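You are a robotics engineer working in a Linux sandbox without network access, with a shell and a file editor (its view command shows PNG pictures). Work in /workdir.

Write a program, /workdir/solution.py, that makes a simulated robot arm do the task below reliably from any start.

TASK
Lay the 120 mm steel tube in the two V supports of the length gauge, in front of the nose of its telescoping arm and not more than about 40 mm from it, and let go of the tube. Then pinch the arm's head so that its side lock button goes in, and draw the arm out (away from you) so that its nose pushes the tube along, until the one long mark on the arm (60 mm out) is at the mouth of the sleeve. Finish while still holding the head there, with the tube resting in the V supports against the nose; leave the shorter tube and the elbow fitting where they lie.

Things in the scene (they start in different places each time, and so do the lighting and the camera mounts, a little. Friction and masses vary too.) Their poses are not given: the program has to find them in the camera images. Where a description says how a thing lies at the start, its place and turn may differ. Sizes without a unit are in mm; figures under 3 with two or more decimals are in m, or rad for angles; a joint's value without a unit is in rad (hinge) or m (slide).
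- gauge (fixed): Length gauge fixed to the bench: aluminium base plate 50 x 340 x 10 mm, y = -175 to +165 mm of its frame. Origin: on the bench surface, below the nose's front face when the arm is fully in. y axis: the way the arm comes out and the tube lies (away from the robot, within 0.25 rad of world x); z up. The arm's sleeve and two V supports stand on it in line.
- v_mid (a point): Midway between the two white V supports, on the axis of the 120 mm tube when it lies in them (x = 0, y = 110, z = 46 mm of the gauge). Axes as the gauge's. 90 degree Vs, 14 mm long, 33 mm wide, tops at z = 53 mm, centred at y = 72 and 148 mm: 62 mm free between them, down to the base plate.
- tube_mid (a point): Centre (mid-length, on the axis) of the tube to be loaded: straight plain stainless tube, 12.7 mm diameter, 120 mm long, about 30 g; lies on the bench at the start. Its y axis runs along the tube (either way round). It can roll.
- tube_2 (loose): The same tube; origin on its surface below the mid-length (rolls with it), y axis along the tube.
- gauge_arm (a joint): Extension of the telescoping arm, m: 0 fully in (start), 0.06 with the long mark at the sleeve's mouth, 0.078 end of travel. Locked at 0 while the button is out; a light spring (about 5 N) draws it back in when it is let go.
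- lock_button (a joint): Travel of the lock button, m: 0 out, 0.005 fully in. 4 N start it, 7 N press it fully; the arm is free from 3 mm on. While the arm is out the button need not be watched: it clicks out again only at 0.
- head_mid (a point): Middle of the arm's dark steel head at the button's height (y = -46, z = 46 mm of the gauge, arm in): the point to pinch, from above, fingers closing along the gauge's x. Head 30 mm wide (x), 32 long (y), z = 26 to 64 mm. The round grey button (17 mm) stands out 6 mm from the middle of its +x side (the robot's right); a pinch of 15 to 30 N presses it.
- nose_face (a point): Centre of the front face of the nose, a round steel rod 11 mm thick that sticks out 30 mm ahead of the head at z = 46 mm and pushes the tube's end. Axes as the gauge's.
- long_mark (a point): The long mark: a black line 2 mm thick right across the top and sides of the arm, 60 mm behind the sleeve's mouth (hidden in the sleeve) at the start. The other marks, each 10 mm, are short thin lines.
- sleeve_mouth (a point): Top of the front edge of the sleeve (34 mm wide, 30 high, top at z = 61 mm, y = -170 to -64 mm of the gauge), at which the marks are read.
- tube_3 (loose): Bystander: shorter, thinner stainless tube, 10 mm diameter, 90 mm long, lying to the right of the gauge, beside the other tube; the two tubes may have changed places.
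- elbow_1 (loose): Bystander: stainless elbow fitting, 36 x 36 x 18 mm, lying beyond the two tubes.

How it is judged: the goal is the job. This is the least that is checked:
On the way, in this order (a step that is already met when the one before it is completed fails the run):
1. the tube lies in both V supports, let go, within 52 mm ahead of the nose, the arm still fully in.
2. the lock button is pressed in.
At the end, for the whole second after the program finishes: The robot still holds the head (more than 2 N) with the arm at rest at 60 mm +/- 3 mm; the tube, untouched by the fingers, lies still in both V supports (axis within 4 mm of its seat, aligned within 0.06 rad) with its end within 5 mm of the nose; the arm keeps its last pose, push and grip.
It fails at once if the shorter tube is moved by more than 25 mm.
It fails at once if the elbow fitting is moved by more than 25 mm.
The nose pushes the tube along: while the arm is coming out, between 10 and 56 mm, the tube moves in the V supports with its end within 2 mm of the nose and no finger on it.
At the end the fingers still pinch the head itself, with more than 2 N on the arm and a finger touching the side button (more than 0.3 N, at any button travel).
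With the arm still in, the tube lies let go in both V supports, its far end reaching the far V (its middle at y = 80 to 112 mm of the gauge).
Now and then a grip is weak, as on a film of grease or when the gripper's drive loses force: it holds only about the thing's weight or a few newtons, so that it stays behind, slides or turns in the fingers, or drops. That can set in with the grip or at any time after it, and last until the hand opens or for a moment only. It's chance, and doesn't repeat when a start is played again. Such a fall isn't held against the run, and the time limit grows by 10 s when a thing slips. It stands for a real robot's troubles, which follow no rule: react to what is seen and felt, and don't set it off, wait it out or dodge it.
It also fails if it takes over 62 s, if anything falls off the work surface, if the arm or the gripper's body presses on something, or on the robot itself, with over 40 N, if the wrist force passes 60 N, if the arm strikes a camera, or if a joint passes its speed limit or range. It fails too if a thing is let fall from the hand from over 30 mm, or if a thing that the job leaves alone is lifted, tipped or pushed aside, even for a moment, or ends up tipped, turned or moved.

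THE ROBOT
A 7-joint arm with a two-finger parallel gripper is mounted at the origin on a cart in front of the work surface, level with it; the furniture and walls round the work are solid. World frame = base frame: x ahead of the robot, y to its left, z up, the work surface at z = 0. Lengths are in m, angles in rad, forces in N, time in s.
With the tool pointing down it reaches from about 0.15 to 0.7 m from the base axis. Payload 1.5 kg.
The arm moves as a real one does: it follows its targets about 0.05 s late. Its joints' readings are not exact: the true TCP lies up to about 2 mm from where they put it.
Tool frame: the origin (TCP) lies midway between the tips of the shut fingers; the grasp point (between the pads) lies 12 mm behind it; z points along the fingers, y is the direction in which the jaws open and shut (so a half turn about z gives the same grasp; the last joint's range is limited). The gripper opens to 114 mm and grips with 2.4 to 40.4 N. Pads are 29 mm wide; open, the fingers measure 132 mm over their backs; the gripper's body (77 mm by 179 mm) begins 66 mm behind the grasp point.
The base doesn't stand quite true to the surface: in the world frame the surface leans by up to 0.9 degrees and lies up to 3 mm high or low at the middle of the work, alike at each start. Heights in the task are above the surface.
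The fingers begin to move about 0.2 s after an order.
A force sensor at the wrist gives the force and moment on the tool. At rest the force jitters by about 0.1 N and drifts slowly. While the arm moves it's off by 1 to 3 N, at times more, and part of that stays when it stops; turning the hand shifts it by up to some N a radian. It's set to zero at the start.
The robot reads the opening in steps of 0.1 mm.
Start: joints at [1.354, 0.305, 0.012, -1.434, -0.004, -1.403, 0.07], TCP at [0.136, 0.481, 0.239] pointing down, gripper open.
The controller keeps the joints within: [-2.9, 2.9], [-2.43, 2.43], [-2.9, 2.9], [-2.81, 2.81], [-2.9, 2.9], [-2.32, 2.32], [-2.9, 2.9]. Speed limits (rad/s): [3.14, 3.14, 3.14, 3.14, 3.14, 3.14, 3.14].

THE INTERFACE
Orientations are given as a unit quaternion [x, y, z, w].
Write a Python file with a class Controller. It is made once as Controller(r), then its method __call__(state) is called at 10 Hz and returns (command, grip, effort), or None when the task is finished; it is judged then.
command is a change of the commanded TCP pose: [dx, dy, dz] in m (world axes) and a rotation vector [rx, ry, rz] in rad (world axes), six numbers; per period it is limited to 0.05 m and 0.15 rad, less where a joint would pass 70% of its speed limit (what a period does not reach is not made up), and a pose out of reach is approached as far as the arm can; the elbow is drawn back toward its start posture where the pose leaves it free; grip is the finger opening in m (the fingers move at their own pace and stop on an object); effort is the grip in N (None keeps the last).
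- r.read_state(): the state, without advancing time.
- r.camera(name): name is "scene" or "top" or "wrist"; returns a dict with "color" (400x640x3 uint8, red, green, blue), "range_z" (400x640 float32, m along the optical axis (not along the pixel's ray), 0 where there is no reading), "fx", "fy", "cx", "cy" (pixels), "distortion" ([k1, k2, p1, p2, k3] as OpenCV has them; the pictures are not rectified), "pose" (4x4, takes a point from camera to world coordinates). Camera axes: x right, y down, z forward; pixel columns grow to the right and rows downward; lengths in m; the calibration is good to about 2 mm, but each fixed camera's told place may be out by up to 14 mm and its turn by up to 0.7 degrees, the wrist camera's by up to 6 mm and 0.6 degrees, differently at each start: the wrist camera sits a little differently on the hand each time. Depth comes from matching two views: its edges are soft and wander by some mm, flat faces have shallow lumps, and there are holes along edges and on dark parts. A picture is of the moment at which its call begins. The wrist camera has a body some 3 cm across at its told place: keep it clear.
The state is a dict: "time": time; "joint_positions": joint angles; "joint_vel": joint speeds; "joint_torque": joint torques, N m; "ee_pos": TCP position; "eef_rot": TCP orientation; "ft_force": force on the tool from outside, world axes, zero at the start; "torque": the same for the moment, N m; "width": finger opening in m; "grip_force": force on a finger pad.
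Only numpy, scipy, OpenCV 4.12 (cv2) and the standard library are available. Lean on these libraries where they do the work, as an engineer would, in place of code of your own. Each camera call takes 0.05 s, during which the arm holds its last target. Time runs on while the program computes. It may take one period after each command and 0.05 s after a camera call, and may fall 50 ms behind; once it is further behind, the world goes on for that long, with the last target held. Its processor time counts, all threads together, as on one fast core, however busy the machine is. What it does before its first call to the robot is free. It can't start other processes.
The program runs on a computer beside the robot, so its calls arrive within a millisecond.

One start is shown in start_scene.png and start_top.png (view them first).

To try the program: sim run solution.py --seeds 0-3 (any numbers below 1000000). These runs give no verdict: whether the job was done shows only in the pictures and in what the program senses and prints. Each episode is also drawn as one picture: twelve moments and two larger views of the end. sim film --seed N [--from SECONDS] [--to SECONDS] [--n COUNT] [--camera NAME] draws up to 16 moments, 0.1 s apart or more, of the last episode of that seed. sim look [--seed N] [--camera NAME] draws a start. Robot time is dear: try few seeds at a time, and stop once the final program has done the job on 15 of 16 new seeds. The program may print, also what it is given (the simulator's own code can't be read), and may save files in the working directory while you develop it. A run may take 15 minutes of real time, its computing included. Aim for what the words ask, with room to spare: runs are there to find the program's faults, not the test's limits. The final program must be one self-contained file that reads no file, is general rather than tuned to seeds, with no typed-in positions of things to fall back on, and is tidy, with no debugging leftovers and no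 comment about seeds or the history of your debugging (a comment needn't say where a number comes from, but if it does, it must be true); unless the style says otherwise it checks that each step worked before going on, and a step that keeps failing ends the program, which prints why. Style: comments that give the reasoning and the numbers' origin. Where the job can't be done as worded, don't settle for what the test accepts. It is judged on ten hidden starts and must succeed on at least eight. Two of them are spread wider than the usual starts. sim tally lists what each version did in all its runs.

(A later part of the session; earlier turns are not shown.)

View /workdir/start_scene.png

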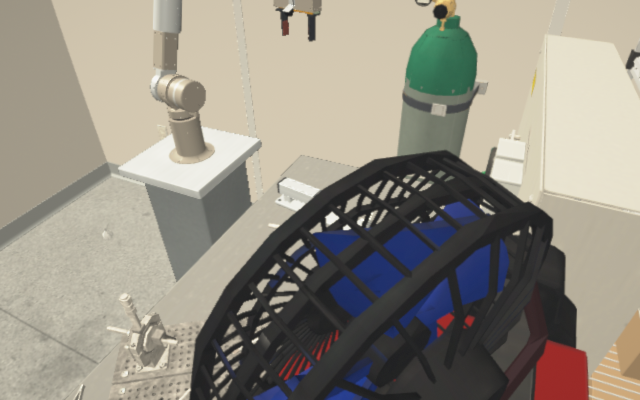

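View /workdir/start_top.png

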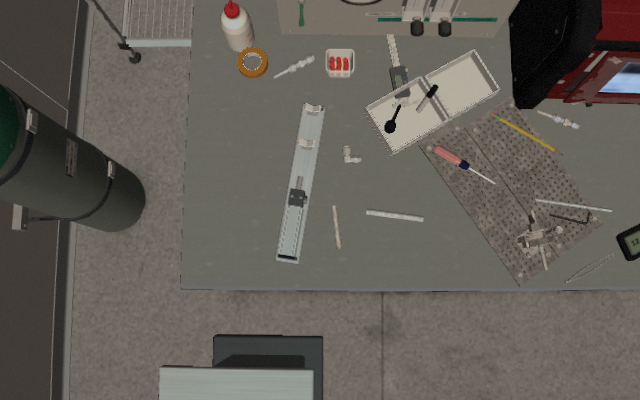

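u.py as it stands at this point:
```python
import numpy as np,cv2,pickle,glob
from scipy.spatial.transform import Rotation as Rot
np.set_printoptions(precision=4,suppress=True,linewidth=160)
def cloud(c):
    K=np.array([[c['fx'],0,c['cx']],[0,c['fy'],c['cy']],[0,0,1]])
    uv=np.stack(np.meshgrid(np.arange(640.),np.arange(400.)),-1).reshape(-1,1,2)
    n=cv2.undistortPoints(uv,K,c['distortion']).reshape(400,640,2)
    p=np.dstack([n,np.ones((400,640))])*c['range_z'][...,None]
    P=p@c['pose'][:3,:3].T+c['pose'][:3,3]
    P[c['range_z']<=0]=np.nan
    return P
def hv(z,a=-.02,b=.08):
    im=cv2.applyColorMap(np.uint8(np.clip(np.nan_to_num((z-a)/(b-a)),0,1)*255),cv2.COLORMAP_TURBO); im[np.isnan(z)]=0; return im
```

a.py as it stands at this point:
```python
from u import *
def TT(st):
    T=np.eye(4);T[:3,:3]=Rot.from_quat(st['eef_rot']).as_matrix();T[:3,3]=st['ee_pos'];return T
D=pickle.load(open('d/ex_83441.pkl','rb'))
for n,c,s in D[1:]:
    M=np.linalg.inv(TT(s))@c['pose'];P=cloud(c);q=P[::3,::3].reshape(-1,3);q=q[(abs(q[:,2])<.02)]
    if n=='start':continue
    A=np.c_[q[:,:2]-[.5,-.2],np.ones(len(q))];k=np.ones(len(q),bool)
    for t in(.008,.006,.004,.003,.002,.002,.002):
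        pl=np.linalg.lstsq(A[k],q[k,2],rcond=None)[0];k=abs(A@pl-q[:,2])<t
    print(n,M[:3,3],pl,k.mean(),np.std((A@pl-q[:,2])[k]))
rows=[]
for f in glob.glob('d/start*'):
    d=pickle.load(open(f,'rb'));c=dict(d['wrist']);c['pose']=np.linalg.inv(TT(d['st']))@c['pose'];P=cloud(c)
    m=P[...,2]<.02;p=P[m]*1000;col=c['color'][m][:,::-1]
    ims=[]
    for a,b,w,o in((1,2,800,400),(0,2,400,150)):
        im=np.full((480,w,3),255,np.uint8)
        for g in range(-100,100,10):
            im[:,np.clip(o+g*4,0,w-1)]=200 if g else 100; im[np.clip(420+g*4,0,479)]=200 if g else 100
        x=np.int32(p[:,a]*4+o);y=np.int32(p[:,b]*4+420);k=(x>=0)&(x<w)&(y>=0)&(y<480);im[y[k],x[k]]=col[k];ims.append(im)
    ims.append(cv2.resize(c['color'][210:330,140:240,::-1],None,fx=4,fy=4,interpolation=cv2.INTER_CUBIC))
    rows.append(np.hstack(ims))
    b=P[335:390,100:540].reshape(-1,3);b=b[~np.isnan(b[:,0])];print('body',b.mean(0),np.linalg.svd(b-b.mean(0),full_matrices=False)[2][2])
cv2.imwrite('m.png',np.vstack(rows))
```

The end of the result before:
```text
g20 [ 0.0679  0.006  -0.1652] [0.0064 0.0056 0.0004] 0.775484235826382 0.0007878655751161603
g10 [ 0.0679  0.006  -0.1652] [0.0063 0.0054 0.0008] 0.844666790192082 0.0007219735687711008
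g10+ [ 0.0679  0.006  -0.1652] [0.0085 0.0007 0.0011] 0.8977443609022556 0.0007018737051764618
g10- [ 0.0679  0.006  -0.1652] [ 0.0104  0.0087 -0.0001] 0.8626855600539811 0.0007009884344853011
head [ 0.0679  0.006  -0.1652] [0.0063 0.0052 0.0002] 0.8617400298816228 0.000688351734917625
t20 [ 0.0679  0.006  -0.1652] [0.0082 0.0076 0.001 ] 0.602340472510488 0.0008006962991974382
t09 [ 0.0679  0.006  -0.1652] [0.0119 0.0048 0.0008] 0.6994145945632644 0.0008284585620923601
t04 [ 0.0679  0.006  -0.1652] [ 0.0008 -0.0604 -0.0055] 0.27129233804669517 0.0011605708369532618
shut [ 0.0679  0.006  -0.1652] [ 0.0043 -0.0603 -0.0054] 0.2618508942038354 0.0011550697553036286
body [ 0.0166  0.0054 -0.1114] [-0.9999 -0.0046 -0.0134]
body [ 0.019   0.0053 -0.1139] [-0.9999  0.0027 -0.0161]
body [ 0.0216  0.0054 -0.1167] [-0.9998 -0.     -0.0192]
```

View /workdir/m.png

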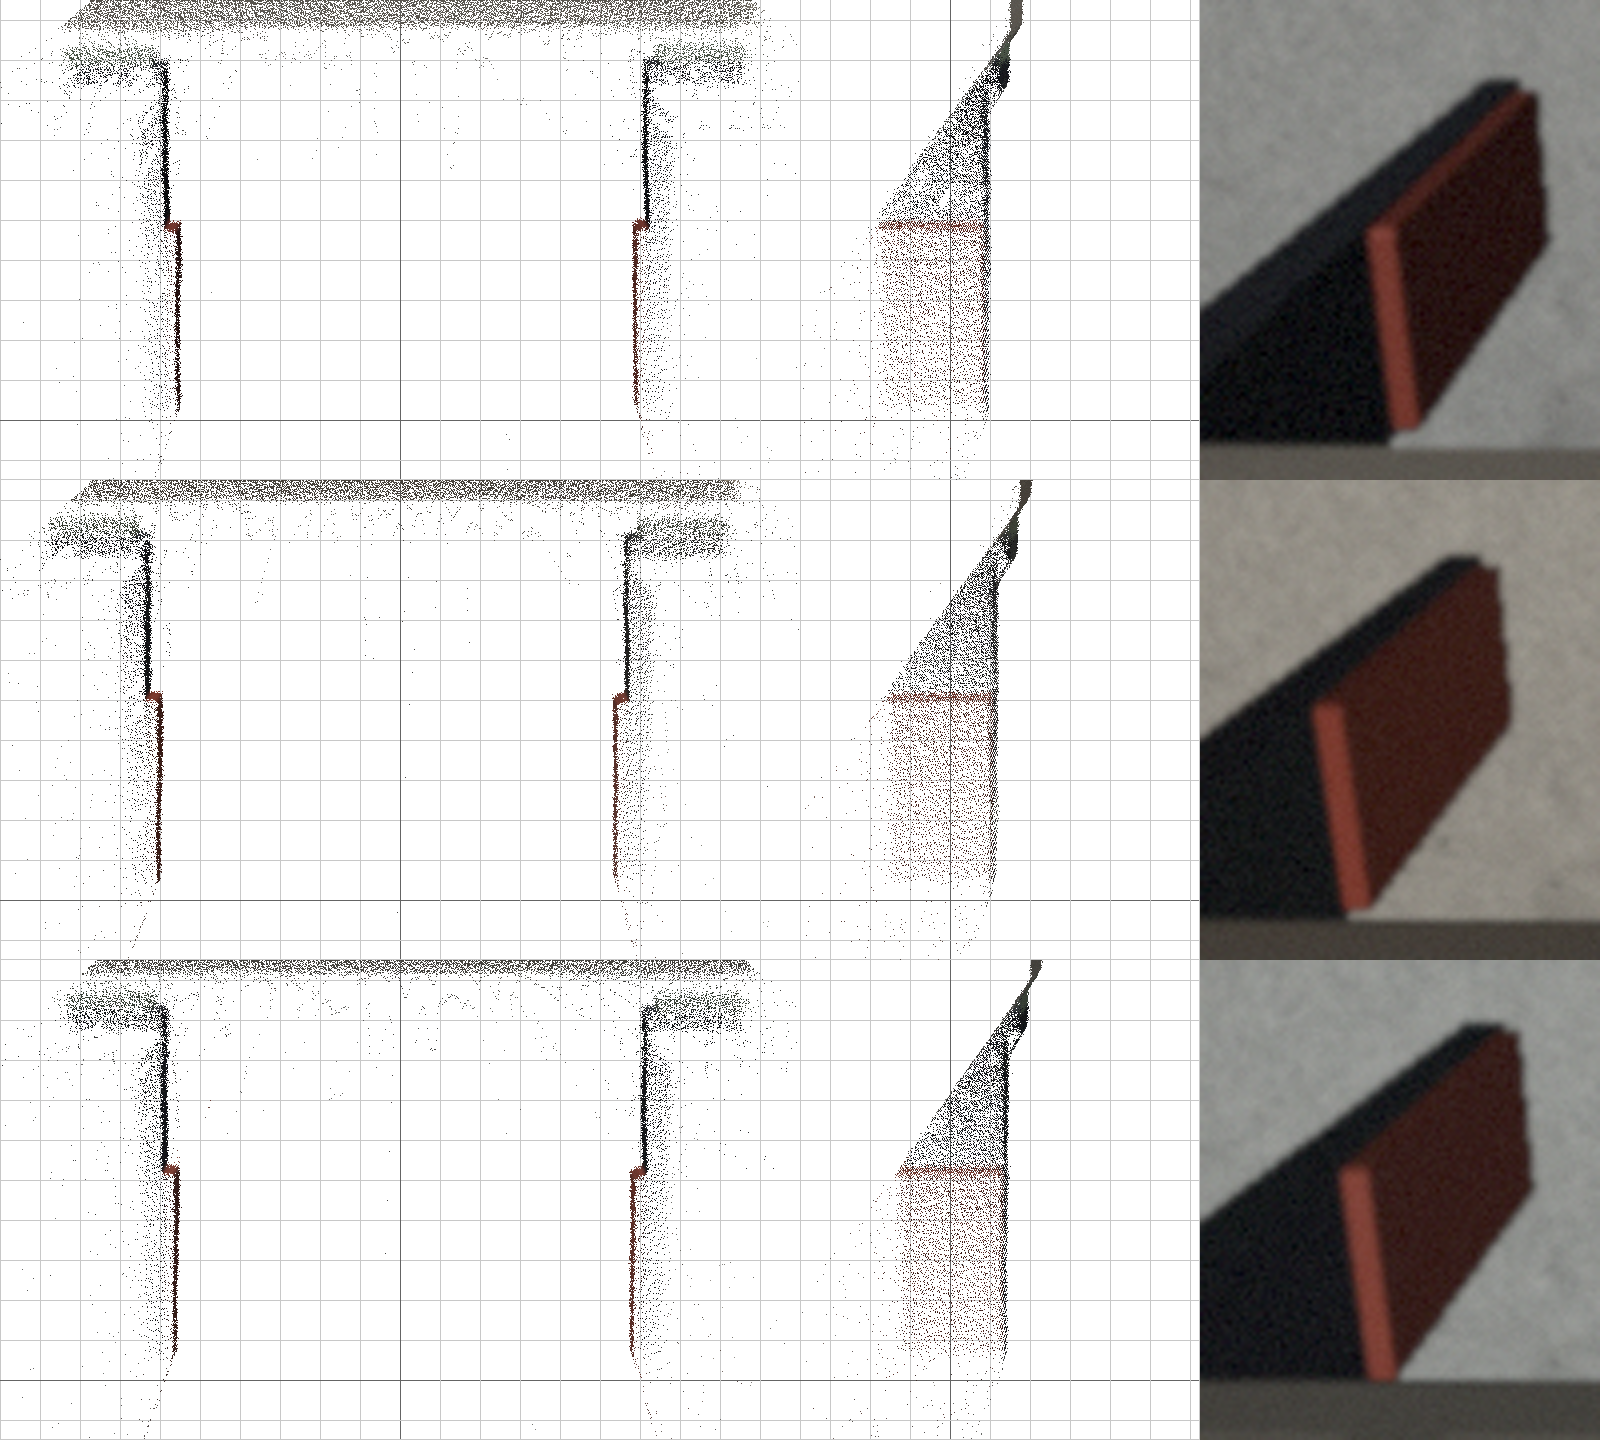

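```bash
cd /workdir; cat > a.py <<'E'
from u import *
def TT(st):
    T=np.eye(4);T[:3,:3]=Rot.from_quat(st['eef_rot']).as_matrix();T[:3,3]=st['ee_pos'];return T
def cal(c,st):
    c=dict(c);c['pose']=np.linalg.inv(TT(st))@c['pose'];P=cloud(c);x,y,z=np.moveaxis(P,2,0);w=st['width']/2
    out=[]
    for s in(-1,1):
        yi=np.median(y[(abs(y-s*w)<.009)&(abs(x)<.006)&(z>-.04)&(z<-.015)])
        o=s*(y-yi)
        xf=np.median(x[(o>.004)&(o<.008)&(z>-.04)&(z<-.015)&(x>0)&(x<.025)])
        xf2=np.median(x[(o>.002)&(o<.006)&(z>-.04)&(z<-.015)&(x>0)&(x<.025)])
        k=(o>.001)&(o<.002)&(abs(z+.05)<.01)&(x<xf-.004)&(x>xf-.022);zl=np.median(z[k])
        # colour: pad outline on inner plane
        c1=dict(c);c1['range_z']=np.ones((400,640));O=c['pose'][:3,3];ray=cloud(c1)-O;Q=O+ray*((yi-O[1])/ray[...,1])[...,None]
        g=c['color'][...,1].astype(float);m=(abs(Q[...,0]-xf+.0145)<.008)&(abs(Q[...,2])<.012)
        zz,gg=Q[m][:,2],g[m];lo,hi=np.median(gg[zz<-.009]),np.median(gg[zz>.007]);e=abs((gg-lo)/(hi-lo)-.5)<.2
        out.append([yi,xf,xf2,zl,k.sum()/1000,zz[e].mean(),zz[e].mean()-zl])
    return np.array(out)*1000
for f in glob.glob('d/start*'):
    d=pickle.load(open(f,'rb'));print(f);print(cal(d['wrist'],d['st']))
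D=pickle.load(open('d/ex_83441.pkl','rb'))
for n,c,s in D[2:6]:
    o=cal(c,s);print(n,o.mean(0));o=o.mean(0)/1000
    off=np.array([.0145-o[1],-o[0],-o[5]]);P=cloud(c)+TT(s)[:3,:3]@off
    g=np.array([.4518,-.1103])+.165*np.array([np.cos(.2),np.sin(.2)])
    p=P[(np.linalg.norm(P[...,:2]-g,axis=2)<.04)&(P[...,2]>.036)&(P[...,2]<.06)]
    print('   V',cv2.minAreaRect(np.float32(p[:,:2]*1000)))
E
python3 a.py
```

```text
d/start_71432.pkl
[[-55.583    9.5616   9.3151 -48.5773  80.      -0.6233  47.954 ]
 [ 58.7476   8.9955   8.7016 -48.8475  95.      -2.4191  46.4284]]
d/start_83441.pkl
[[-60.1707  10.9702  10.7999 -50.9821  78.      -3.8458  47.1364]
 [ 53.88    11.4802  11.309  -50.6618  85.      -2.9413  47.7205]]
d/start_53408.pkl
[[-56.0724  13.6982  13.571  -52.6832  90.      -5.5151  47.1682]
 [ 58.1666  13.8633  13.7705 -52.0678  89.       1.6966  53.7644]]
g20 [ -3.2106  11.2567  11.1159 -50.9182  98.      -2.8641  48.0542]
   V ((612.6962280273438, -90.91342163085938), (13.920904159545898, 34.359519958496094), 13.069892883300781)
g10 [ -3.172   11.3218  11.1763 -50.6844  81.      -2.8784  47.806 ]
   V ((613.0427856445312, -91.36900329589844), (15.432392120361328, 35.23588180541992), 14.444756507873535)
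g10+ [ -3.2523  11.2191  11.0644 -50.7757  93.       0.336   51.1118]
   V ((614.6962280273438, -94.26239013671875), (14.34774398803711, 39.75516128540039), 12.391695022583008)
g10- [ -3.2034  11.3153  11.1218 -50.7851  79.      -2.8666  47.9185]
   V ((614.3606567382812, -89.11930084228516), (15.33690357208252, 36.21867752075195), 14.730266571044922)
```

```bash
cd /workdir; cat > solution.py <<'E'
"""Lay the 120 mm tube in the length gauge, then draw the gauge's arm out to its long mark.

The top camera only says roughly where the gauge is. All that needs millimetres is measured
in the wrist camera's depth, which does not depend on the lighting, after that camera's
mounting error has been found from the finger pads in its own picture.

Lengths are in m. "Gauge frame" is the task's: x right, y along the arm, z up from the bench.
The hand always has its camera side (tool +x) towards the far end of the thing it works on.
"""
from collections import namedtuple

import cv2
import numpy as np
from scipy.optimize import least_squares
from scipy.spatial.transform import Rotation

# Sizes from the task description.
TUBE_LENGTH, TUBE_RADIUS = 0.120, 0.00635
V_CENTRES, SEAT_Z = (0.072, 0.148), 0.046
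V_APEX_Z = SEAT_Z - TUBE_RADIUS * np.sqrt(2)  # a round bar in a 90 degree V
HEAD_FRONT, HEAD_MID, HEAD_TOP = -0.030, -0.046, 0.064
STROKE = 0.060
PAD_HALF_WIDTH, GRASP_DEPTH, FULLY_OPEN = 0.0145, 0.012, 0.114
FINGER_THICKNESS = 0.009  # (132 mm over the backs - 114 mm opening) / 2
PAD_LENGTH = 0.048  # tip to upper ledge, measured in wrist pictures

# The tube is held at its middle, so that its weight does not turn it. At y = 97 mm its end
# is 37 mm from the nose (40 allowed) and the pads clear the near V by 3.5 mm.
LAY_Y = 0.097
TUBE_OPENING = 0.026  # 6 mm of play each side, yet narrow enough to miss the neighbours
HEAD_OPENING = 0.060  # 9 mm of play on the button's side
TUBE_EFFORT = 25.0
HEAD_EFFORT = 28.0  # near the top of the 15 to 30 N asked for: friction has to hold the spring
TIP_CLEARANCE = 0.0015  # tips this far above the bench still reach 5 mm below the tube's axis
TRAVEL_Z = 0.080  # tips and tube pass 16 mm over the head, the gauge's highest part
PERIOD = 0.1
TRIES = 4

Tube = namedtuple("Tube", "centre axis length")


class StepFailed(Exception):
    """A step did not work; the message says what was seen or felt."""


class Frame:
    """A pose in the world."""

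    def __init__(self, origin, rotation):
        self.origin, self.rotation = np.array(origin, float), rotation
        self.axes = rotation.as_matrix()

    def to_world(self, points):
        return np.asarray(points) @ self.axes.T + self.origin

    def to_local(self, points):
        return (np.asarray(points) - self.origin) @ self.axes


def hand_down(yaw):
    """Tool pointing down, its camera side towards the given world heading."""
    return Rotation.from_euler("xz", [np.pi, yaw])


# ------------------------------------------------------------------------------ perception

def box(points, x=None, y=None, z=None):
    """Mask of the points that lie within the given (low, high) limits."""
    mask = np.ones(len(points), bool)
    for values, limits in zip(points.T, (x, y, z)):
        if limits is not None:
            mask &= (values > limits[0]) & (values < limits[1])
    return mask


def part(points, name, **limits):
    """The points in a box in which the named part has to be."""
    found = points[box(points, **limits)]
    if len(found) < 15:
        raise StepFailed(f"cannot see {name}")
    return found


def middle(values):
    """Midway between two edges. Unlike the mean it is not drawn to the side seen better."""
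    return np.percentile(values, [2, 98]).mean()


def pixel_rays(shot):
    """The undistorted ray of each pixel, scaled to 1 along the optical axis."""
    rows, cols = shot["range_z"].shape
    matrix = np.array([[shot["fx"], 0, shot["cx"]], [0, shot["fy"], shot["cy"]], [0, 0, 1]])
    pixels = np.dstack(np.meshgrid(np.arange(cols), np.arange(rows))).astype(float)
    flat = cv2.undistortPoints(pixels.reshape(-1, 1, 2), matrix, np.asarray(shot["distortion"]))
    return np.dstack([flat.reshape(rows, cols, 2), np.ones((rows, cols))])


def world_points(shot, rays, max_jump):
    """Point cloud, less the pixels on depth jumps: those hang in the air between surfaces."""
    depth, square = shot["range_z"], np.ones((3, 3), np.uint8)
    nearest = cv2.erode(np.where(depth > 0, depth, np.float32(99)), square)
    good = (depth > 0) & (cv2.dilate(depth, square) - nearest < max_jump)
    return (rays[good] * depth[good, None]) @ shot["pose"][:3, :3].T + shot["pose"][:3, 3]


def fit_bench(points):
    """The bench as (a, b, c) of z = ax + by + c. A narrowing band sheds what lies on it."""
    near = part(points[::11], "the bench", z=(-0.035, 0.035))
    terms = np.c_[near[:, :2], np.ones(len(near))]
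    plane = np.array([0, 0, np.percentile(near[:, 2], 30)])  # low: clutter only adds height
    for band in (0.009, 0.007, 0.006, 0.005, 0.004, 0.003, 0.003):
        inside = abs(terms @ plane - near[:, 2]) < band
        plane = np.linalg.lstsq(terms[inside], near[inside, 2], rcond=None)[0]
    return plane


def height(points, bench):
    return points[..., 2] - points[..., :2] @ bench[:2] - bench[2]


class Grid:
    """Maps of the bench seen from above; rows run along world x, columns along y."""

    def __init__(self, points, cell):
        self.cell, self.corner = cell, points[:, :2].min(0)
        index = np.rint((points[:, :2] - self.corner) / cell).astype(int)
        self.shape = tuple(index.max(0) + 1)
        self.index = np.ravel_multi_index(index.T, self.shape)

    def mean(self, values):
        """Map of a value given per point; a slight blur fills the cells that no point hit."""
        def total(weights):
            sums = np.bincount(self.index, weights, np.prod(self.shape)).reshape(self.shape)
            return cv2.GaussianBlur(sums.astype(np.float32), (3, 3), 0.5)
        return total(values) / np.maximum(total(None), 1e-6)

    def template(self, reach, yaw):
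        """For the cells of a square template: distance along and across the heading yaw."""
        count = int(reach / self.cell)
        x, y = np.mgrid[-count:count + 1, -count:count + 1] * self.cell
        return x * np.cos(yaw) + y * np.sin(yaw), abs(y * np.cos(yaw) - x * np.sin(yaw))

    def peak(self, scores):
        """The highest score and its world x, y."""
        index = np.unravel_index(scores.argmax(), self.shape)
        return scores[index], self.corner + self.cell * np.array(index)


def correlate(image, template):
    return cv2.filter2D(image, -1, template.astype(np.float32), borderType=cv2.BORDER_CONSTANT)


def camera_offset(points, opening):
    """Shift (tool frame) that puts the pads, as the wrist camera sees them, where they are.

    The inner faces give y, the front edges x and the upper ledges z. The first windows
    allow for the camera's 6 mm of error. Its turn is left: 0.6 degrees make only 1 mm at
    100 mm from the pads.
    """
    shifts = []
    for side in (-1, 1):
        finger, half = points * [1, side, 1], opening / 2
        inner = np.median(part(finger, "a pad's face", x=(-0.006, 0.006),
                               y=(half - 0.01, half + 0.01), z=(-0.038, -0.015))[:, 1])
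        front = np.median(part(finger, "a pad's edge", x=(0, 0.026),
                               y=(inner + 0.002, inner + 0.007), z=(-0.045, -0.015))[:, 0])
        ledge = np.median(part(finger, "a pad's ledge", x=(front - 0.022, front - 0.004),
                               y=(inner + 0.001, inner + 0.002), z=(-0.060, -0.036))[:, 2])
        shifts.append([PAD_HALF_WIDTH - front, side * (half - inner), -PAD_LENGTH - ledge])
    return np.mean(shifts, 0)


def gauge_frame(xy, yaw, bench):
    """Frame of a gauge that stands on the bench at xy, its arm pointing along yaw."""
    up = np.array([-bench[0], -bench[1], 1])
    right = np.cross([np.cos(yaw), np.sin(yaw), 0], up)
    axes = np.c_[right, np.cross(up, right), up]
    return Frame([*xy, xy @ bench[:2] + bench[2]],
                 Rotation.from_matrix(axes / np.linalg.norm(axes, axis=0)))


def find_gauge(points):
    """Rough gauge frame: the place where its whole relief best explains the height map."""
    points = part(points, "the bench", x=(0.15, 0.9), y=(-0.7, 0.7), z=(-0.04, 0.5))
    bench, grid = fit_bench(points), Grid(points, 0.003)
    relief = grid.mean(np.clip(height(points, bench), 0, 0.12))
    matches = []
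    for yaw in np.arange(-0.40, 0.41, 0.04):  # the task says within 0.25 rad
        along, across = grid.template(0.2, yaw)
        model = np.zeros_like(along)
        # Plate, sleeve with head, nose and the Vs: from y, to y, half width, mean height.
        for start, end, half, top in [(-0.175, 0.165, 0.025, 0.010), (-0.170, -0.030, 0.017, 0.062),
                                      (-0.030, 0, 0.0055, 0.050), (0.065, 0.079, 0.0165, 0.045),
                                      (0.141, 0.155, 0.0165, 0.045)]:
            model[(along > start) & (along < end) & (across < half)] = top
        model = cv2.GaussianBlur(model, (0, 0), 1)  # depth edges are soft
        window = (abs(along) < 0.185) & (across < 0.04)
        # 1 - (squared difference from the model) / (that of an empty bench)
        scores = (2 * correlate(relief, model) - correlate(relief ** 2, window)) / (model ** 2).sum()
        matches.append((*grid.peak(scores), yaw))
    score, xy, yaw = max(matches, key=lambda match: match[0])
    if score < 0.7:
        raise StepFailed(f"nothing in the top view looks like the gauge (best match {score:.2f})")
    return gauge_frame(xy, yaw, bench)


def refine_gauge(points, gauge, slack):
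    """Gauge frame from the middles of the Vs and the head, given one good to within slack."""
    bench = fit_bench(points)
    local = gauge.to_local(points)
    local[:, 2] = height(points, bench)
    across = (-0.02 - slack, 0.02 + slack)
    parts = [part(local, "a V support", x=across, y=(y - 0.008 - slack, y + 0.008 + slack),
                  z=(0.038, 0.058)) for y in V_CENTRES]
    parts.append(part(local, "the head", x=across, y=(-0.12, 0), z=(0.058, 0.070)))
    x, y = np.array([[middle(p[:, 0]), middle(p[:, 1])] for p in parts]).T
    slope, x_at_zero = np.polyfit(y, x, 1)
    origin_y = np.mean(y[:2] - V_CENTRES)
    heading = gauge.axes @ [slope, 1, 0]
    return gauge_frame(gauge.to_world([x_at_zero + slope * origin_y, origin_y, 0])[:2],
                       np.arctan2(heading[1], heading[0]), bench)


def on_gauge(local):
    """Mask of the points (gauge frame) that belong to the gauge, arm in, give or take 3 mm."""
    mask = (box(local, x=(-0.028, 0.028), y=(-0.18, 0.169), z=(-1, 0.0135))
            | box(local, x=(-0.024, 0.024), y=(-0.18, HEAD_FRONT + 0.003), z=(-1, 0.067))
            | box(local, x=(-0.009, 0.009), y=(HEAD_FRONT, 0.003), z=(0.035, 0.055)))
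    under_v = local[:, 2] < np.minimum(V_APEX_Z + abs(local[:, 0]), 0.053) + 0.004
    for y in V_CENTRES:
        mask |= under_v & box(local, x=(-0.02, 0.02), y=(y - 0.01, y + 0.01))
    return mask


def fit_tube(points, centre, axis):
    """Fit a cylinder of the tube's radius to the points near a guess; None if there is none."""
    across = np.linalg.svd(axis[None])[2][1:]

    def line(change):
        direction = axis + change[2:] @ across
        return centre + change[:2] @ across, direction / np.linalg.norm(direction)

    def misfit(change, sample):
        point, direction = line(change)
        return np.linalg.norm(np.cross(sample - point, direction), axis=1) - TUBE_RADIUS

    near = points[(misfit(np.zeros(4), points) < 0.006) & (abs((points - centre) @ axis) < 0.09)]
    if len(near) < 100:
        return None
    change = least_squares(misfit, np.zeros(4), args=(near[::1 + len(near) // 600],),
                           loss="cauchy", f_scale=0.001, x_scale=[1, 1, 20, 20], max_nfev=30).x
    point, direction = line(change)
    along = np.sort((near[abs(misfit(change, near)) < 0.002] - point) @ direction)
    # The longest unbroken run, so that something in line with the tube does not lengthen it.
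    run = max(np.split(along, np.flatnonzero(np.diff(along) > 0.004) + 1), key=len)
    if len(run) < 0.5 * len(near):
        return None
    start, end = np.percentile(run, [0.5, 99.5])
    return Tube(point + direction * (start + end) / 2, direction, end - start)


def find_tube(points, bench, gauge):
    """The 120 mm tube, on the bench or anywhere on the gauge, or None if not wholly in view."""
    local = gauge.to_local(points)
    local[:, 2] = height(points, bench)
    keep = box(local, z=(-0.01, 0.08)) & (np.hypot(*points[:, :2].T) < 0.85)
    points, local = points[keep], local[keep]
    raised = (local[:, 2] > 0.005) & ~on_gauge(local)
    # Only at the gauge can the tube lie higher than on the bench; this rules out tray walls.
    possible = raised & ((local[:, 2] < 0.02) | box(local, x=(-0.12, 0.12), y=(-0.2, 0.22)))
    grid = Grid(points, 0.002)
    raised_map, possible_map = grid.mean(raised), grid.mean(possible)

    # Score: how full a tube-sized strip is, less how full the ring round it is.
    yaws = np.linspace(0, np.pi, 36, endpoint=False)
    scores = []
    for yaw in yaws:
        along, across = grid.template(0.08, yaw)
        strip = (abs(along) < 0.059) & (across < 0.004)
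        ring = (abs(along) < 0.076) & (across < 0.016) & ((abs(along) > 0.064) | (across > 0.01))
        scores.append(correlate(possible_map, strip / strip.sum())
                      - correlate(raised_map, ring / ring.sum()))
    best, best_yaw = np.max(scores, 0), yaws[np.argmax(scores, 0)]

    points = points[raised]
    for _ in range(6):
        score, xy = grid.peak(best)
        if score < 0.4:
            break
        row, col = np.unravel_index(best.argmax(), best.shape)
        cv2.circle(best, (int(col), int(row)), 12, 0, -1)  # the next candidate is another one
        heading = np.array([np.cos(best_yaw[row, col]), np.sin(best_yaw[row, col])])
        along, across = ((points[:, :2] - xy) @ np.c_[heading, [-heading[1], heading[0]]]).T
        crest = (abs(along) < 0.05) & (abs(across) < 0.004)
        if crest.sum() < 30:
            continue
        slope, top = np.polyfit(along[crest], points[crest, 2], 1)
        tube = fit_tube(points, np.r_[xy, top - TUBE_RADIUS], np.r_[heading, slope] / np.hypot(1, slope))
        # 8 mm covers the soft ends and is far from the other tube's 90 mm.
        if tube and abs(tube.length - TUBE_LENGTH) < 0.008 and height(tube.centre, bench) > 0.003:
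            return tube
    return None


def is_loaded(tube, gauge):
    """Whether the tube lies in both Vs, 25 to 42 mm from the nose (at 21 it leaves the far V)."""
    x, y, z = gauge.to_local(tube.centre)
    skew = np.linalg.norm(np.cross(tube.axis, gauge.axes[:, 1]))
    return np.hypot(x, z - SEAT_Z) < 0.004 and skew < 0.05 and 0.025 < y - TUBE_LENGTH / 2 < 0.042


def head_front(local):
    """y of the head's front face, from points in the gauge frame."""
    top = part(local, "the head", x=(-0.012, 0.012), y=(-0.07, 0.055), z=(0.059, 0.069))
    edge = np.percentile(top[:, 1], 98)
    # The flat face between the nose and the top is free of the blur that the edge has.
    face = part(local, "the head's front", x=(-0.011, 0.011), y=(edge - 0.005, edge + 0.005),
                z=(0.055, 0.061))
    return np.median(face[:, 1])


def tube_at_nose(local):
    """Whether nose and tube form one unbroken bar at seat height, with the arm drawn out."""
    crest = local[box(local, x=(-0.003, 0.003), z=(SEAT_Z + 0.002, SEAT_Z + 0.010))]
    counts, _ = np.histogram(crest[:, 1], np.arange(STROKE - 0.01, STROKE + 0.06, 0.002))
    return counts.min() > 0


# --------------------------------------------------------------------------------- control

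class Controller:
    """The job is one generator, which yields a command each period."""

    def __init__(self, r):
        cv2.setNumThreads(1)  # the time of all threads counts, so more of them gain nothing
        self.robot = r
        self.state = None
        self.goal = None  # the Frame at which the hand is meant to be
        self.opening, self.effort = FULLY_OPEN, TUBE_EFFORT
        self.rays = None
        self.camera_shift = np.zeros(3)
        self.gauge = None
        self.steps = self.job()

    def __call__(self, state):
        self.state = state
        try:
            return next(self.steps, None)
        except StepFailed as failure:
            self.say(f"giving up: {failure}")
            return None

    def say(self, text):
        print(f"{self.state['time']:5.1f} s  {text}")

    # Sensing

    def hand(self):
        return Frame(self.state["ee_pos"], Rotation.from_quat(self.state["eef_rot"]))

    def force(self):
        return np.array(self.state["ft_force"])

    def look(self):
        """World points from the wrist camera."""
        self.state = self.robot.read_state()
        shot = self.robot.camera("wrist")
        if self.rays is None:
            self.rays = pixel_rays(shot)
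        # Jumps of up to 14 mm are kept, as the flanks of a tube on the bench make those.
        return world_points(shot, self.rays, 0.014) + self.hand().axes @ self.camera_shift

    def look_for_tube(self):
        """The tube (or None) and the bench plane, as seen from here."""
        points = self.look()
        bench = fit_bench(points)
        return find_tube(points, bench, self.gauge), bench

    def check_tube_held(self):
        if abs(self.state["width"] - 2 * TUBE_RADIUS) > 0.002:
            raise StepFailed(f"the fingers, {self.state['width'] * 1e3:.1f} mm apart, hold no tube")

    def tube_in_hand(self):
        """The held tube in the tool frame, from the half that sticks out under the camera."""
        points = self.look()
        seen = part(self.hand().to_local(points), "the tube in the hand",
                    x=(0.018, 0.1), y=(-0.008, 0.008), z=(-0.04, 0.012))
        slope, crest = np.polyfit(seen[:, 0], seen[:, 2], 1)
        tube = fit_tube(seen, np.array([0.04, 0, crest + 0.04 * slope + TUBE_RADIUS]),
                        np.array([1, 0, slope]) / np.hypot(1, slope))
        if tube is None:
            raise StepFailed("cannot make out the tube in the hand")
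        return Tube(tube.centre + tube.axis * (tube.length - TUBE_LENGTH) / 2, tube.axis, TUBE_LENGTH)

    # Motion

    def command(self, shift=(0, 0, 0), turn=(0, 0, 0)):
        return np.r_[shift, turn].astype(float), self.opening, self.effort

    def nudge(self, shift, turn=(0, 0, 0)):
        """A command that takes the goal along with it."""
        self.goal = Frame(self.goal.origin + shift, Rotation.from_rotvec(turn) * self.goal.rotation)
        return self.command(shift, turn)

    def wait(self, seconds):
        for _ in range(round(seconds / PERIOD)):
            yield self.command()

    def move(self, position, rotation=None, speed=0.3, until=None):
        """Straight move with a soft start and stop; True if until() cut it short.

        The peak speed is 1.57 times the mean, so a mean of 0.9 rad/s stays within the
        0.15 rad that one period may turn.
        """
        shift = position - self.goal.origin
        turn = np.zeros(3) if rotation is None else (rotation * self.goal.rotation.inv()).as_rotvec()
        seconds = max(np.linalg.norm(shift) / speed, np.linalg.norm(turn) / 0.9, 0.3)
        phase = np.linspace(0, np.pi, int(np.ceil(seconds / PERIOD)) + 1)
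        for share in np.diff(-np.cos(phase) / 2):
            yield self.nudge(shift * share, turn * share)
            if until and until():
                return True
        return False

    def settle(self, tolerance=0.0005):
        """Trim out the 2 to 4 mm by which the arm stops off its target. Not for use in contact."""
        yield from self.wait(0.2)
        for _ in range(8):
            hand = self.hand()
            shift = self.goal.origin - hand.origin
            turn = (self.goal.rotation * hand.rotation.inv()).as_rotvec()
            if np.linalg.norm(shift) < tolerance and np.linalg.norm(turn) < 10 * tolerance:
                return
            yield self.command(shift / 2, turn / 2)  # by halves, because the arm follows late
        if np.linalg.norm(shift) > 0.004:
            raise StepFailed(f"the hand stays {np.linalg.norm(shift) * 1e3:.0f} mm off its goal")

    def go(self, position, rotation=None, speed=0.3, tolerance=0.0005):
        yield from self.move(position, rotation, speed)
        yield from self.settle(tolerance)

    def lower(self, position, speed):
        """Move down unless something pushes back; True if it did. 4 N is above the sensor's 3 N."""
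        rest = self.force()[2]
        return (yield from self.move(position, speed=speed, until=lambda: self.force()[2] - rest > 4))

    def rise(self, speed=0.2, until=None):
        """Straight up to the height at which the hand may travel."""
        lack = TRAVEL_Z - self.gauge.to_local(self.goal.origin)[2]
        if lack > 0.002:
            yield from self.move(self.goal.origin + [0, 0, lack], speed=speed, until=until)

    def set_fingers(self, opening, effort=None):
        """Order an opening and wait until the fingers have started (0.2 s) and stopped again."""
        self.opening, self.effort = opening, effort or self.effort
        yield from self.wait(0.3)
        for _ in range(15):
            before = self.state["width"]
            yield self.command()
            if abs(self.state["width"] - before) < 0.0002:
                return

    def along_gauge(self):
        """Hand square to the gauge, its fingers closing along the gauge's x."""
        return self.gauge.rotation * hand_down(np.pi / 2)

    def view_gauge(self, z=0.13):
        """From here both Vs and the head are in the picture, the head between the fingers."""
        self.opening = HEAD_OPENING
        yield from self.go(self.gauge.to_world([0, 0.015, z]), self.along_gauge(), tolerance=0.004)

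    # The job

    def job(self):
        self.goal = self.hand()
        yield from self.locate_gauge()
        last_seen = None
        for attempt in range(TRIES):
            # After a failed draw the arm is back in and the tube may have been pushed too far
            # from the nose, so the loading is checked, and done again if need be.
            yield from self.load_tube(last_seen)
            try:
                yield from self.draw_arm()
                return
            except StepFailed as failure:
                self.say(f"draw {attempt + 1} failed: {failure}")
            yield from self.release_head()
            last_seen = self.gauge.to_world([0, LAY_Y, 0])
        raise StepFailed("the arm could not be drawn out and held")

    def locate_gauge(self):
        points = self.look()
        self.camera_shift = camera_offset(self.hand().to_local(points), self.state["width"])
        shot = self.robot.camera("top")
        self.gauge = find_gauge(world_points(shot, pixel_rays(shot), 0.1))
        # The top camera may be 30 mm out (14 mm, and 0.7 degrees at 1.4 m): first a high,
        # wide look, then a close one.
        for z, slack in ((0.19, 0.028), (0.13, 0.006)):
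            yield from self.view_gauge(z)
            self.gauge = refine_gauge(self.look(), self.gauge, slack)

    def load_tube(self, last_seen):
        """End with the tube seen to lie in the Vs. last_seen is None until it has been handled."""
        for attempt in range(TRIES + 1):
            tube = yield from self.search_tube(last_seen)
            if is_loaded(tube, self.gauge):
                gap = self.gauge.to_local(tube.centre)[1] - TUBE_LENGTH / 2
                self.say(f"the tube lies in the Vs, {gap * 1e3:.1f} mm from the nose")
                return
            if attempt == TRIES:
                raise StepFailed("the tube could not be laid in the Vs")
            try:
                yield from self.pick_tube(tube)
                yield from self.lay_tube()
            except StepFailed as failure:
                self.say(f"loading {attempt + 1} failed: {failure}")
            yield from self.set_fingers(TUBE_OPENING)
            yield from self.rise()
            last_seen = self.goal.origin

    def search_tube(self, last_seen):
        """Look where the tube was let go or lost, then over the bench, right of the gauge first."""
        spots = [self.gauge.to_world([x, y, 0]) for x, y in
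                 [(0.24, -0.09), (0.24, 0.07), (0.42, -0.09), (0.24, -0.2), (-0.05, -0.1), (-0.05, 0.1)]]
        if last_seen is not None:
            spots.insert(0, last_seen)
            if abs(self.gauge.to_local(last_seen)[0]) < 0.03:
                yield from self.view_gauge()
                tube, _ = self.look_for_tube()
                if tube:
                    return tube
        self.opening = TUBE_OPENING
        for spot in spots:
            # From 0.24 m the part of the picture clear of the fingers shows 0.3 m of bench
            # along x, centred 0.08 m ahead of the tips.
            xy = spot[:2] - [0.08, 0]
            xy *= np.clip(np.linalg.norm(xy), 0.28, 0.62) / np.linalg.norm(xy)  # well within reach
            yield from self.go(np.r_[xy, 0.24], hand_down(0), tolerance=0.004)
            tube, _ = self.look_for_tube()
            if tube:
                return tube
        raise StepFailed("the 120 mm tube is nowhere to be seen")

    def hand_for(self, tube):
        """Of the two ways round, the one that leaves the last joint least to turn."""
        heading = self.gauge.axes[:, 1]
        neutral = (np.arctan2(heading[1], heading[0]) + np.arctan2(tube.centre[1], tube.centre[0])) / 2
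        yaw = np.arctan2(tube.axis[1], tube.axis[0])
        return hand_down(neutral + (yaw - neutral + np.pi / 2) % np.pi - np.pi / 2)

    def pick_tube(self, tube):
        # A second look, close and with the camera (68 mm ahead of the tips) over the tube.
        self.opening = TUBE_OPENING
        rotation = self.hand_for(tube)
        yield from self.go(tube.centre + rotation.apply([-0.065, 0, -0.09]), rotation, tolerance=0.004)
        tube, bench = self.look_for_tube()
        if tube is None:
            raise StepFailed("the tube is not where it was seen")
        axis = tube.axis * np.sign(tube.axis @ self.goal.axes[:, 0])
        rotation = hand_down(np.arctan2(axis[1], axis[0]))

        above = height(tube.centre, bench)
        depth = above - TIP_CLEARANCE if above < 0.009 else TUBE_RADIUS - TIP_CLEARANCE
        tips = tube.centre - [0, 0, depth]
        yield from self.move(tips + [0, 0, 0.075], rotation)
        yield from self.go(tips + [0, 0, 0.022], speed=0.12)
        if (yield from self.lower(tips, 0.03)):
            short = self.hand().origin[2] - tips[2]
            if short > 0.003:
                raise StepFailed(f"a finger met something {short * 1e3:.0f} mm above the grip")
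            yield from self.move(self.hand().origin + [0, 0, 0.0005])
        else:
            yield from self.settle()
        yield from self.set_fingers(0, TUBE_EFFORT)
        self.check_tube_held()
        yield from self.rise(0.1, until=self.check_tube_held)

    def lay_tube(self):
        gauge = self.gauge
        yield from self.move(gauge.to_world([0, LAY_Y, TRAVEL_Z]), self.along_gauge(), 0.2,
                             until=self.check_tube_held)
        yield from self.settle()
        held = self.tube_in_hand()
        # Allow for where the tube sits in the fingers, as far as the pads fit between the Vs.
        # It is let go 1 mm over its seat: the Vs centre it, and the stiff arm does not press.
        y = np.clip(LAY_Y - held.centre[0], LAY_Y, sum(V_CENTRES) - LAY_Y)
        yield from self.lower(gauge.to_world([0, y, SEAT_Z + held.centre[2] + 0.001]), 0.05)
        yield from self.set_fingers(TUBE_OPENING)

    def pinch_head(self):
        """Grip the head, button in. Returns its front's y and the wrist force from before."""
        # Put the frame right at the head, from so close that the camera's turn does not matter.
        # The pinch is 1 mm ahead of the middle, which keeps the pads 4.5 mm off the wider
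        # sleeve, and 0.5 mm to the right, as the pressed button still stands out 1 mm.
        pinch = np.array([0.0005, HEAD_MID + 0.001, SEAT_Z - GRASP_DEPTH])
        self.opening = HEAD_OPENING
        yield from self.go(self.gauge.to_world([*pinch[:2], TRAVEL_Z]), self.along_gauge(), tolerance=0.001)
        local = self.gauge.to_local(self.look())
        front = head_front(local)
        if abs(front - HEAD_FRONT) > 0.005:
            raise StepFailed("the gauge's arm is not fully in")
        top = part(local, "the head", x=(-0.022, 0.022), y=(front - 0.028, front - 0.004), z=(0.059, 0.069))
        error = [middle(top[:, 0]), front - HEAD_FRONT, np.median(top[:, 2]) - HEAD_TOP]
        self.gauge = Frame(self.gauge.to_world(error), self.gauge.rotation)

        if (yield from self.lower(self.gauge.to_world(pinch), 0.07)):
            raise StepFailed("a finger met something beside the head")
        yield from self.settle()
        front, rest = head_front(self.gauge.to_local(self.look())), self.force()
        self.opening, self.effort = 0, HEAD_EFFORT
        firm = 0
        for _ in range(18):
            yield self.slide(0, rest)
            firm = firm + 1 if self.head_pinched() else 0
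            if firm == 3:
                return front, rest
        raise StepFailed(f"the button did not go in (opening {self.state['width'] * 1e3:.1f} mm, "
                         f"grip {self.state['grip_force']:.1f} N)")

    def head_pinched(self):
        """Head and button measure 36 mm; at 33 mm the lock is free, and 7 N press it fully."""
        return 0.028 < self.state["width"] < 0.0328 and self.state["grip_force"] > 7

    def slide(self, distance, rest):
        """Step along the gauge, giving way across it: the fixed gauge decides the line."""
        load = (self.force() - rest) @ self.gauge.axes
        excess = load - np.clip(load, -2, 2)  # less than 2 N may be the sensor's error
        step = np.clip(excess * 5e-5, -0.0005, 0.0005)
        step[1] = distance
        return self.nudge(self.gauge.axes @ step)

    def draw_arm(self):
        """Pull until the head is seen 60 mm out. The hand's own travel would hide a slip."""
        front, rest = yield from self.pinch_head()
        start = self.gauge.to_local(self.hand().origin)[1]
        step, steady = 0, 0
        for _ in range(60):
            local = self.gauge.to_local(self.look())
            out = head_front(local) - front
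            slip = self.gauge.to_local(self.hand().origin)[1] - start - out
            # Up to 5 mm of slip the 29 mm pad still covers the whole 17 mm button.
            if slip > 0.005 or not self.head_pinched():
                raise StepFailed(f"the grip on the head gave way at {out * 1e3:.0f} mm "
                                 f"(slip {slip * 1e3:.1f} mm, grip {self.state['grip_force']:.1f} N)")
            if np.linalg.norm(self.force() - rest) > 25:  # five times the spring's pull
                raise StepFailed(f"the arm jams at {out * 1e3:.0f} mm")
            steady = steady + 1 if abs(STROKE - out) < 0.0007 else 0
            if steady == 4:
                if not tube_at_nose(local):
                    raise StepFailed("the tube does not lie against the nose")
                self.say(f"done: the arm is held {out * 1e3:.1f} mm out, the tube against its nose")
                return
            # At most 4 mm a step, so that the tube is pushed and not knocked ahead, and the
            # last stretch by halves, since the tube would not follow the nose back.
            step = 0 if steady else np.clip((STROKE - out) / 2, -0.001, min(step + 0.001, 0.004))
            yield self.slide(step, rest)
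        raise StepFailed("the arm does not come to rest at the long mark")

    def release_head(self):
        """Lead the arm back in while it is still held, so that it does not snap, and let go."""
        if self.head_pinched():
            out = head_front(self.gauge.to_local(self.look())) - HEAD_FRONT
            if out > 0.003:
                rest = self.force()
                yield from self.move(self.goal.origin - self.gauge.axes[:, 1] * (out - 0.002), speed=0.05,
                                     until=lambda: np.linalg.norm(self.force() - rest) > 12)
        yield from self.set_fingers(HEAD_OPENING)
        yield from self.rise()
E
cat > t.py <<'E'
from u import *
from solution import *
import time
def hand(st): return Frame(st['ee_pos'],Rot.from_quat(st['eef_rot']))
for f in glob.glob('d/start*'):
    d=pickle.load(open(f,'rb'));t=time.time()
    g=find_gauge(world_points(d['top'],pixel_rays(d['top']),.1));print(g.origin,g.axes[:,1],time.time()-t)
    rays=pixel_rays(d['wrist']);print(camera_offset(hand(d['st']).to_local(world_points(d['wrist'],rays,.014)),d['st']['width']))
D=pickle.load(open('d/ex_83441.pkl','rb'))
g=find_gauge(world_points(D[0][1],pixel_rays(D[0][1]),.1));sh=camera_offset(hand(D[1][2]).to_local(world_points(D[1][1],rays,.014)),.1142)
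for n,c,s in D[2:]:
    t=time.time();p=world_points(c,rays,.014)+hand(s).axes@sh;t1=time.time()-t
    if n in('g20',): g=refine_gauge(p,g,.028);print(g.origin,g.axes[:,1]);g=refine_gauge(p,g,.006);print(g.origin,g.axes[:,1])
    if n in('g20','head'): print('front',head_front(g.to_local(p)))
    t=time.time();b=fit_bench(p);T=find_tube(p,b,g);print(n,b,T,T and height(T.centre,b),round(t1,3),round(time.time()-t,3))
E
python3 t.py
```

```text
[0.582  0.035  0.0115] [ 0.9799 -0.1988  0.0148] 0.2835729122161865
[ 0.0054 -0.0016  0.0007]
[ 0.5392 -0.091  -0.0067] [0.98   0.1985 0.0144] 0.23441457748413086
[0.0034 0.0032 0.0029]
[0.5734 0.0411 0.0027] [0.9992 0.04   0.0095] 0.2384953498840332
[ 0.0008 -0.001   0.0044]
[ 0.5431 -0.1068 -0.0015] [0.974  0.2266 0.0076]
[ 0.5429 -0.1072 -0.0015] [0.9738 0.2274 0.0076]
front -0.02909046324495539
g20 [ 0.0066  0.0052 -0.0046] Tube(centre=array([ 0.6352, -0.4349,  0.0115]), axis=array([-0.5055,  0.8628, -0.006 ]), length=np.float64(0.12265666773791478)) 0.014144560332921326 0.013 0.32
g10 [ 0.0061  0.0048 -0.004 ] None None 0.022 0.248
g10+ [ 0.0086  0.0007 -0.0058] None None 0.014 0.244
g10- [ 0.0105  0.0085 -0.0063] None None 0.012 0.269
front -0.028470210968728975
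head [ 0.0066  0.005  -0.0048] Tube(centre=array([ 0.4887, -0.4193,  0.0025]), axis=array([0.617 , 0.7869, 0.0101]), length=np.float64(0.1125454099456559)) 0.006166609501946745 0.014 0.225
t20 [ 0.0086  0.0077 -0.0044] Tube(centre=array([ 0.4862, -0.4202,  0.0026]), axis=array([0.6144, 0.7888, 0.013 ]), length=np.float64(0.11643410681351567)) 0.0060587986107497735 0.011 0.425
t09 [ 0.0121  0.005  -0.007 ] Tube(centre=array([ 0.4868, -0.4213,  0.0028]), axis=array([0.6254, 0.7802, 0.0137]), length=np.float64(0.11799633789402647)) 0.006031474062857748 0.017 0.21
t04 [ 0.0107  0.0045 -0.0066] Tube(centre=array([ 0.4873, -0.4212,  0.0029]), axis=array([0.622 , 0.783 , 0.0109]), length=np.float64(0.11787468525914405)) 0.006172635716450695 0.018 0.203
shut [ 0.0106  0.0043 -0.0066] None None 0.012 0.247
```

```bash
cd /workdir; sed -e 's/^    start, end = np.percentile(run, \[0.5, 99.5\])/&\n    print("   fit",round(len(run)\/len(near),2),round(end-start,3),np.percentile(abs(misfit(change,near)),[50,80,95]))/' -e 's/^        row, col = np.unravel_index(best.argmax.*/&\n        print("  cand",round(score,2),xy)/' -e 's/^    if score < 0.7:/    print("gauge",score)\n&/' solution.py > sdbg.py; sed 's/from solution/from sdbg/' t.py > t2.py; python3 t2.py | cut -c1-150
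```

```text
gauge 0.9395263451912976
[0.582  0.035  0.0115] [ 0.9799 -0.1988  0.0148] 0.26015424728393555
[ 0.0054 -0.0016  0.0007]
gauge 0.9675800955625532
[ 0.5392 -0.091  -0.0067] [0.98   0.1985 0.0144] 0.2207202911376953
[0.0034 0.0032 0.0029]
gauge 0.9470858896553297
[0.5734 0.0411 0.0027] [0.9992 0.04   0.0095] 0.21314477920532227
[ 0.0008 -0.001   0.0044]
gauge 0.9675800955625532
[ 0.5431 -0.1068 -0.0015] [0.974  0.2266 0.0076]
[ 0.5429 -0.1072 -0.0015] [0.9738 0.2274 0.0076]
front -0.02909046324495539
  cand 0.72 [ 0.4961 -0.4106]
   fit 0.98 0.084 [0.0005 0.0009 0.0014]
  cand 0.64 [ 0.4801 -0.4286]
   fit 0.98 0.084 [0.0005 0.0009 0.0014]
  cand 0.62 [ 0.5121 -0.3926]
   fit 0.98 0.084 [0.0005 0.0009 0.0014]
  cand 0.52 [ 0.4941 -0.5746]
   fit 0.91 0.147 [0.0008 0.0015 0.0025]
  cand 0.49 [ 0.6341 -0.4286]
   fit 0.72 0.123 [0.0014 0.0024 0.0033]
g20 [ 0.0066  0.0052 -0.0046] Tube(centre=array([ 0.6352, -0.4349,  0.0115]), axis=array([-0.5055,  0.8628, -0.006 ]), length=np.float64(0.12265666773
  cand 0.61 [ 0.5635 -0.4287]
   fit 0.79 0.093 [0.0009 0.0016 0.0031]
  cand 0.57 [ 0.5855 -0.4187]
   fit 0.79 0.093 [0.0008 0.0016 0.0031]
  cand 0.52 [ 0.7375 -0.3427]
   fit 0.68 0.055 [0.0012 0.0021 0.0037]
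  cand 0.51 [ 0.7615 -0.3307]
   fit 0.66 0.056 [0.0012 0.0022 0.0035]
g10 [ 0.0061  0.0048 -0.004 ] None None 0.012 0.255
  cand 0.63 [ 0.791  -0.1105]
   fit 0.69 0.084 [0.0013 0.0026 0.0041]
  cand 0.61 [ 0.779  -0.0885]
   fit 0.7 0.083 [0.0013 0.0025 0.0039]
  cand 0.48 [ 0.803  -0.1325]
   fit 0.69 0.084 [0.0013 0.0027 0.0042]
g10+ [ 0.0086  0.0007 -0.0058] None None 0.011 0.238
  cand 0.72 [ 0.4796 -0.2345]
   fit 0.99 0.088 [0.0006 0.001  0.0015]
  cand 0.71 [ 0.5056 -0.2345]
   fit 0.99 0.088 [0.0006 0.001  0.0015]
  cand 0.65 [ 0.7956 -0.1145]
   fit 0.75 0.095 [0.0012 0.0023 0.0041]
  cand 0.53 [ 0.7836 -0.0925]
   fit 0.76 0.095 [0.0011 0.0023 0.004 ]
  cand 0.51 [ 0.4556 -0.2365]
   fit 0.99 0.088 [0.0006 0.001  0.0015]
  cand 0.49 [ 0.8076 -0.1365]
   fit 0.7 0.096 [0.0013 0.0025 0.0041]
g10- [ 0.0105  0.0085 -0.0063] None None 0.011 0.27
front -0.028470210968728975
  cand 0.83 [ 0.4905 -0.4171]
   fit 0.99 0.113 [0.0004 0.0008 0.0013]
head [ 0.0066  0.005  -0.0048] Tube(centre=array([ 0.4887, -0.4193,  0.0025]), axis=array([0.617 , 0.7869, 0.0101]), length=np.float64(0.1125454099456
  cand 0.97 [ 0.4848 -0.4221]
   fit 0.98 0.116 [0.0005 0.001  0.0015]
t20 [ 0.0086  0.0077 -0.0044] Tube(centre=array([ 0.4862, -0.4202,  0.0026]), axis=array([0.6144, 0.7888, 0.013 ]), length=np.float64(0.11643410681351
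  cand 0.99 [ 0.4865 -0.4223]
   fit 1.0 0.118 [0.0004 0.0007 0.0012]
t09 [ 0.0121  0.005  -0.007 ] Tube(centre=array([ 0.4868, -0.4213,  0.0028]), axis=array([0.6254, 0.7802, 0.0137]), length=np.float64(0.11799633789402
  cand 0.98 [ 0.4861 -0.4237]
   fit 1.0 0.118 [0.0004 0.0007 0.0011]
t04 [ 0.0107  0.0045 -0.0066] Tube(centre=array([ 0.4873, -0.4212,  0.0029]), axis=array([0.622 , 0.783 , 0.0109]), length=np.float64(0.11787468525914
  cand 0.87 [ 0.4902 -0.4181]
   fit 0.99 0.104 [0.0003 0.0007 0.0011]
  cand 0.69 [ 0.5062 -0.4001]
   fit 0.99 0.104 [0.0003 0.0007 0.0011]
  cand 0.65 [ 0.6422 -0.5481]
   fit 0.74 0.109 [0.0011 0.0021 0.0032]
  cand 0.64 [ 0.4762 -0.4381]
   fit 0.99 0.104 [0.0003 0.0007 0.0011]
  cand 0.54 [ 0.4582 -0.2341]
   fit 0.99 0.065 [0.0005 0.001  0.0015]
  cand 0.54 [ 0.4842 -0.2341]
   fit 0.99 0.065 [0.0005 0.001  0.0015]
shut [ 0.0106  0.0043 -0.0066] None None 0.02 0.242
```

```bash
cd /workdir; python3 - <<'E'
s=open('solution.py').read()
s=s.replace("    if len(run) < 0.5 * len(near):\n","    if len(run) < 0.82 * len(near):  # in pictures, tubes reach 0.98 and most clutter under 0.8\n")
s=s.replace('''        # 8 mm covers the soft ends and is far from the other tube's 90 mm.
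        if tube and abs(tube.length - TUBE_LENGTH) < 0.008 and height(tube.centre, bench) > 0.003:
            return tube
''','''        # 10 mm covers the soft ends and is far from the other tube's 90 mm.
        if tube and abs(tube.length - TUBE_LENGTH) < 0.010:
            highest = 0.075 if near_gauge(gauge.to_local([tube.centre]))[0] else 0.0095
            if 0.003 < height(tube.centre, bench) < highest:
                return tube
''')
s=s.replace('''    # Only at the gauge can the tube lie higher than on the bench; this rules out tray walls.
    possible = raised & ((local[:, 2] < 0.02) | box(local, x=(-0.12, 0.12), y=(-0.2, 0.22)))
''','''    possible = raised & ((local[:, 2] < 0.02) | near_gauge(local))  # rules out tray walls
''')
s=s.replace('''def fit_tube(''','''def near_gauge(local):
    """Mask of the places (gauge frame) where the gauge may hold the tube up off the bench."""
    return box(local, x=(-0.1, 0.1), y=(-0.2, 0.2))


def fit_tube(''')
open('solution.py','w').write(s)
E
cat > wrap.txt <<'E'

import pickle
np.set_printoptions(precision=1,suppress=True,linewidth=170)
Base=Controller
class Spy:
    def __init__(s,r): s.r=r;s.shots=[]
    def read_state(s): s.st=s.r.read_state();return s.st
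    def camera(s,n): c=s.r.camera(n);s.shots.append((n,c,s.st));return c
class Controller(Base):
    def __init__(s,r): super().__init__(Spy(r));s.log=[];s.v=[]
    def look(s):
        p=super().look()
        if s.gauge and s.gauge.to_local(s.goal.origin)[2]<.04:
            l=s.gauge.to_local(p);v=l[box(l,x=(-.016,.016),y=(.06,.085),z=(.043,.056))&(abs(l[:,0])>.009)]
            try: s.v.append((head_front(l)*1e3,middle(v[:,1])*1e3));s.log.append('   front,V %.2f %.2f'%s.v[-1])
            except Exception: pass
        return p
    def fault(s,o): return o
    def __call__(s,st):
        o=super().__call__(st)
        if o: o=s.fault(o)
        g=s.steps;n=[]
        while g is not None and g.gi_frame: n.append(g.gi_code.co_name);g=g.gi_yieldfrom
        if s.gauge: s.log.append(f"{st['time']:.2f} {'/'.join(n[1:])[-34:]:34} p{s.gauge.to_local(st['ee_pos'])*1e3} e{(st['ee_pos']-s.goal.origin)@s.gauge.axes*1e3} F{st['ft_force']@s.gauge.axes} w{st['width']*1e3:.1f} g{st['grip_force']:.1f} q7 {st['joint_positions'][6]:.1f}")
        if o is None:
            k=int(s.robot.shots[1][1]['color'].sum())%100000
            print('id',k,'shift',s.camera_shift*1e3,'gauge',s.gauge.origin*1e3,'ext against V',s.v and round((s.v[-1][0]-s.v[-1][1])-(s.v[0][0]-s.v[0][1]),2))
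            open(f'/workdir/d/{k}.log','w').write('\n'.join(s.log))
            sh=s.robot.shots;pickle.dump((sh[:16]+sh[16:][-3:],s.camera_shift,s.gauge.origin,s.gauge.axes),open(f'/workdir/d/{k}.pkl','wb'))
        return o
E
cat solution.py wrap.txt > dev.py; python3 t.py | cut -c1-110|tail -11; sim run dev.py --seeds 1; cat d/83441.log
```

```text
front -0.02909046324495539
g20 [ 0.0066  0.0052 -0.0046] None None 0.012 0.326
g10 [ 0.0061  0.0048 -0.004 ] None None 0.01 0.241
g10+ [ 0.0086  0.0007 -0.0058] None None 0.012 0.236
g10- [ 0.0105  0.0085 -0.0063] None None 0.014 0.266
front -0.028470210968728975
head [ 0.0066  0.005  -0.0048] Tube(centre=array([ 0.4887, -0.4193,  0.0025]), axis=array([0.617 , 0.7869, 0.0
t20 [ 0.0086  0.0077 -0.0044] Tube(centre=array([ 0.4862, -0.4202,  0.0026]), axis=array([0.6144, 0.7888, 0.01
t09 [ 0.0121  0.005  -0.007 ] Tube(centre=array([ 0.4868, -0.4213,  0.0028]), axis=array([0.6254, 0.7802, 0.01
t04 [ 0.0107  0.0045 -0.0066] Tube(centre=array([ 0.4873, -0.4212,  0.0029]), axis=array([0.622 , 0.783 , 0.01
shut [ 0.0106  0.0043 -0.0066] None None 0.011 0.229
seed 1: ran (27.04 s, 0.99 s of it while the program computed)
  peaks (forces smoothed over 0.04 s; joint_speed as a share of its limit): {'wrist_N': 8.56, 'joint_speed': 0.47}
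  printed:
     17.2 s  the tube lies in the Vs, 37.1 mm from the nose
     25.7 s  done: the arm is held 60.1 mm out, the tube against its nose
    id 87549 shift [3.4 3.2 2.7] gauge [ 544.7 -106.9   -1.8] ext against V 59.62
seed 1 drawn, picture: /workdir/pics/film_6_1.png
1 run
cat: d/83441.log: No such file or directory
```

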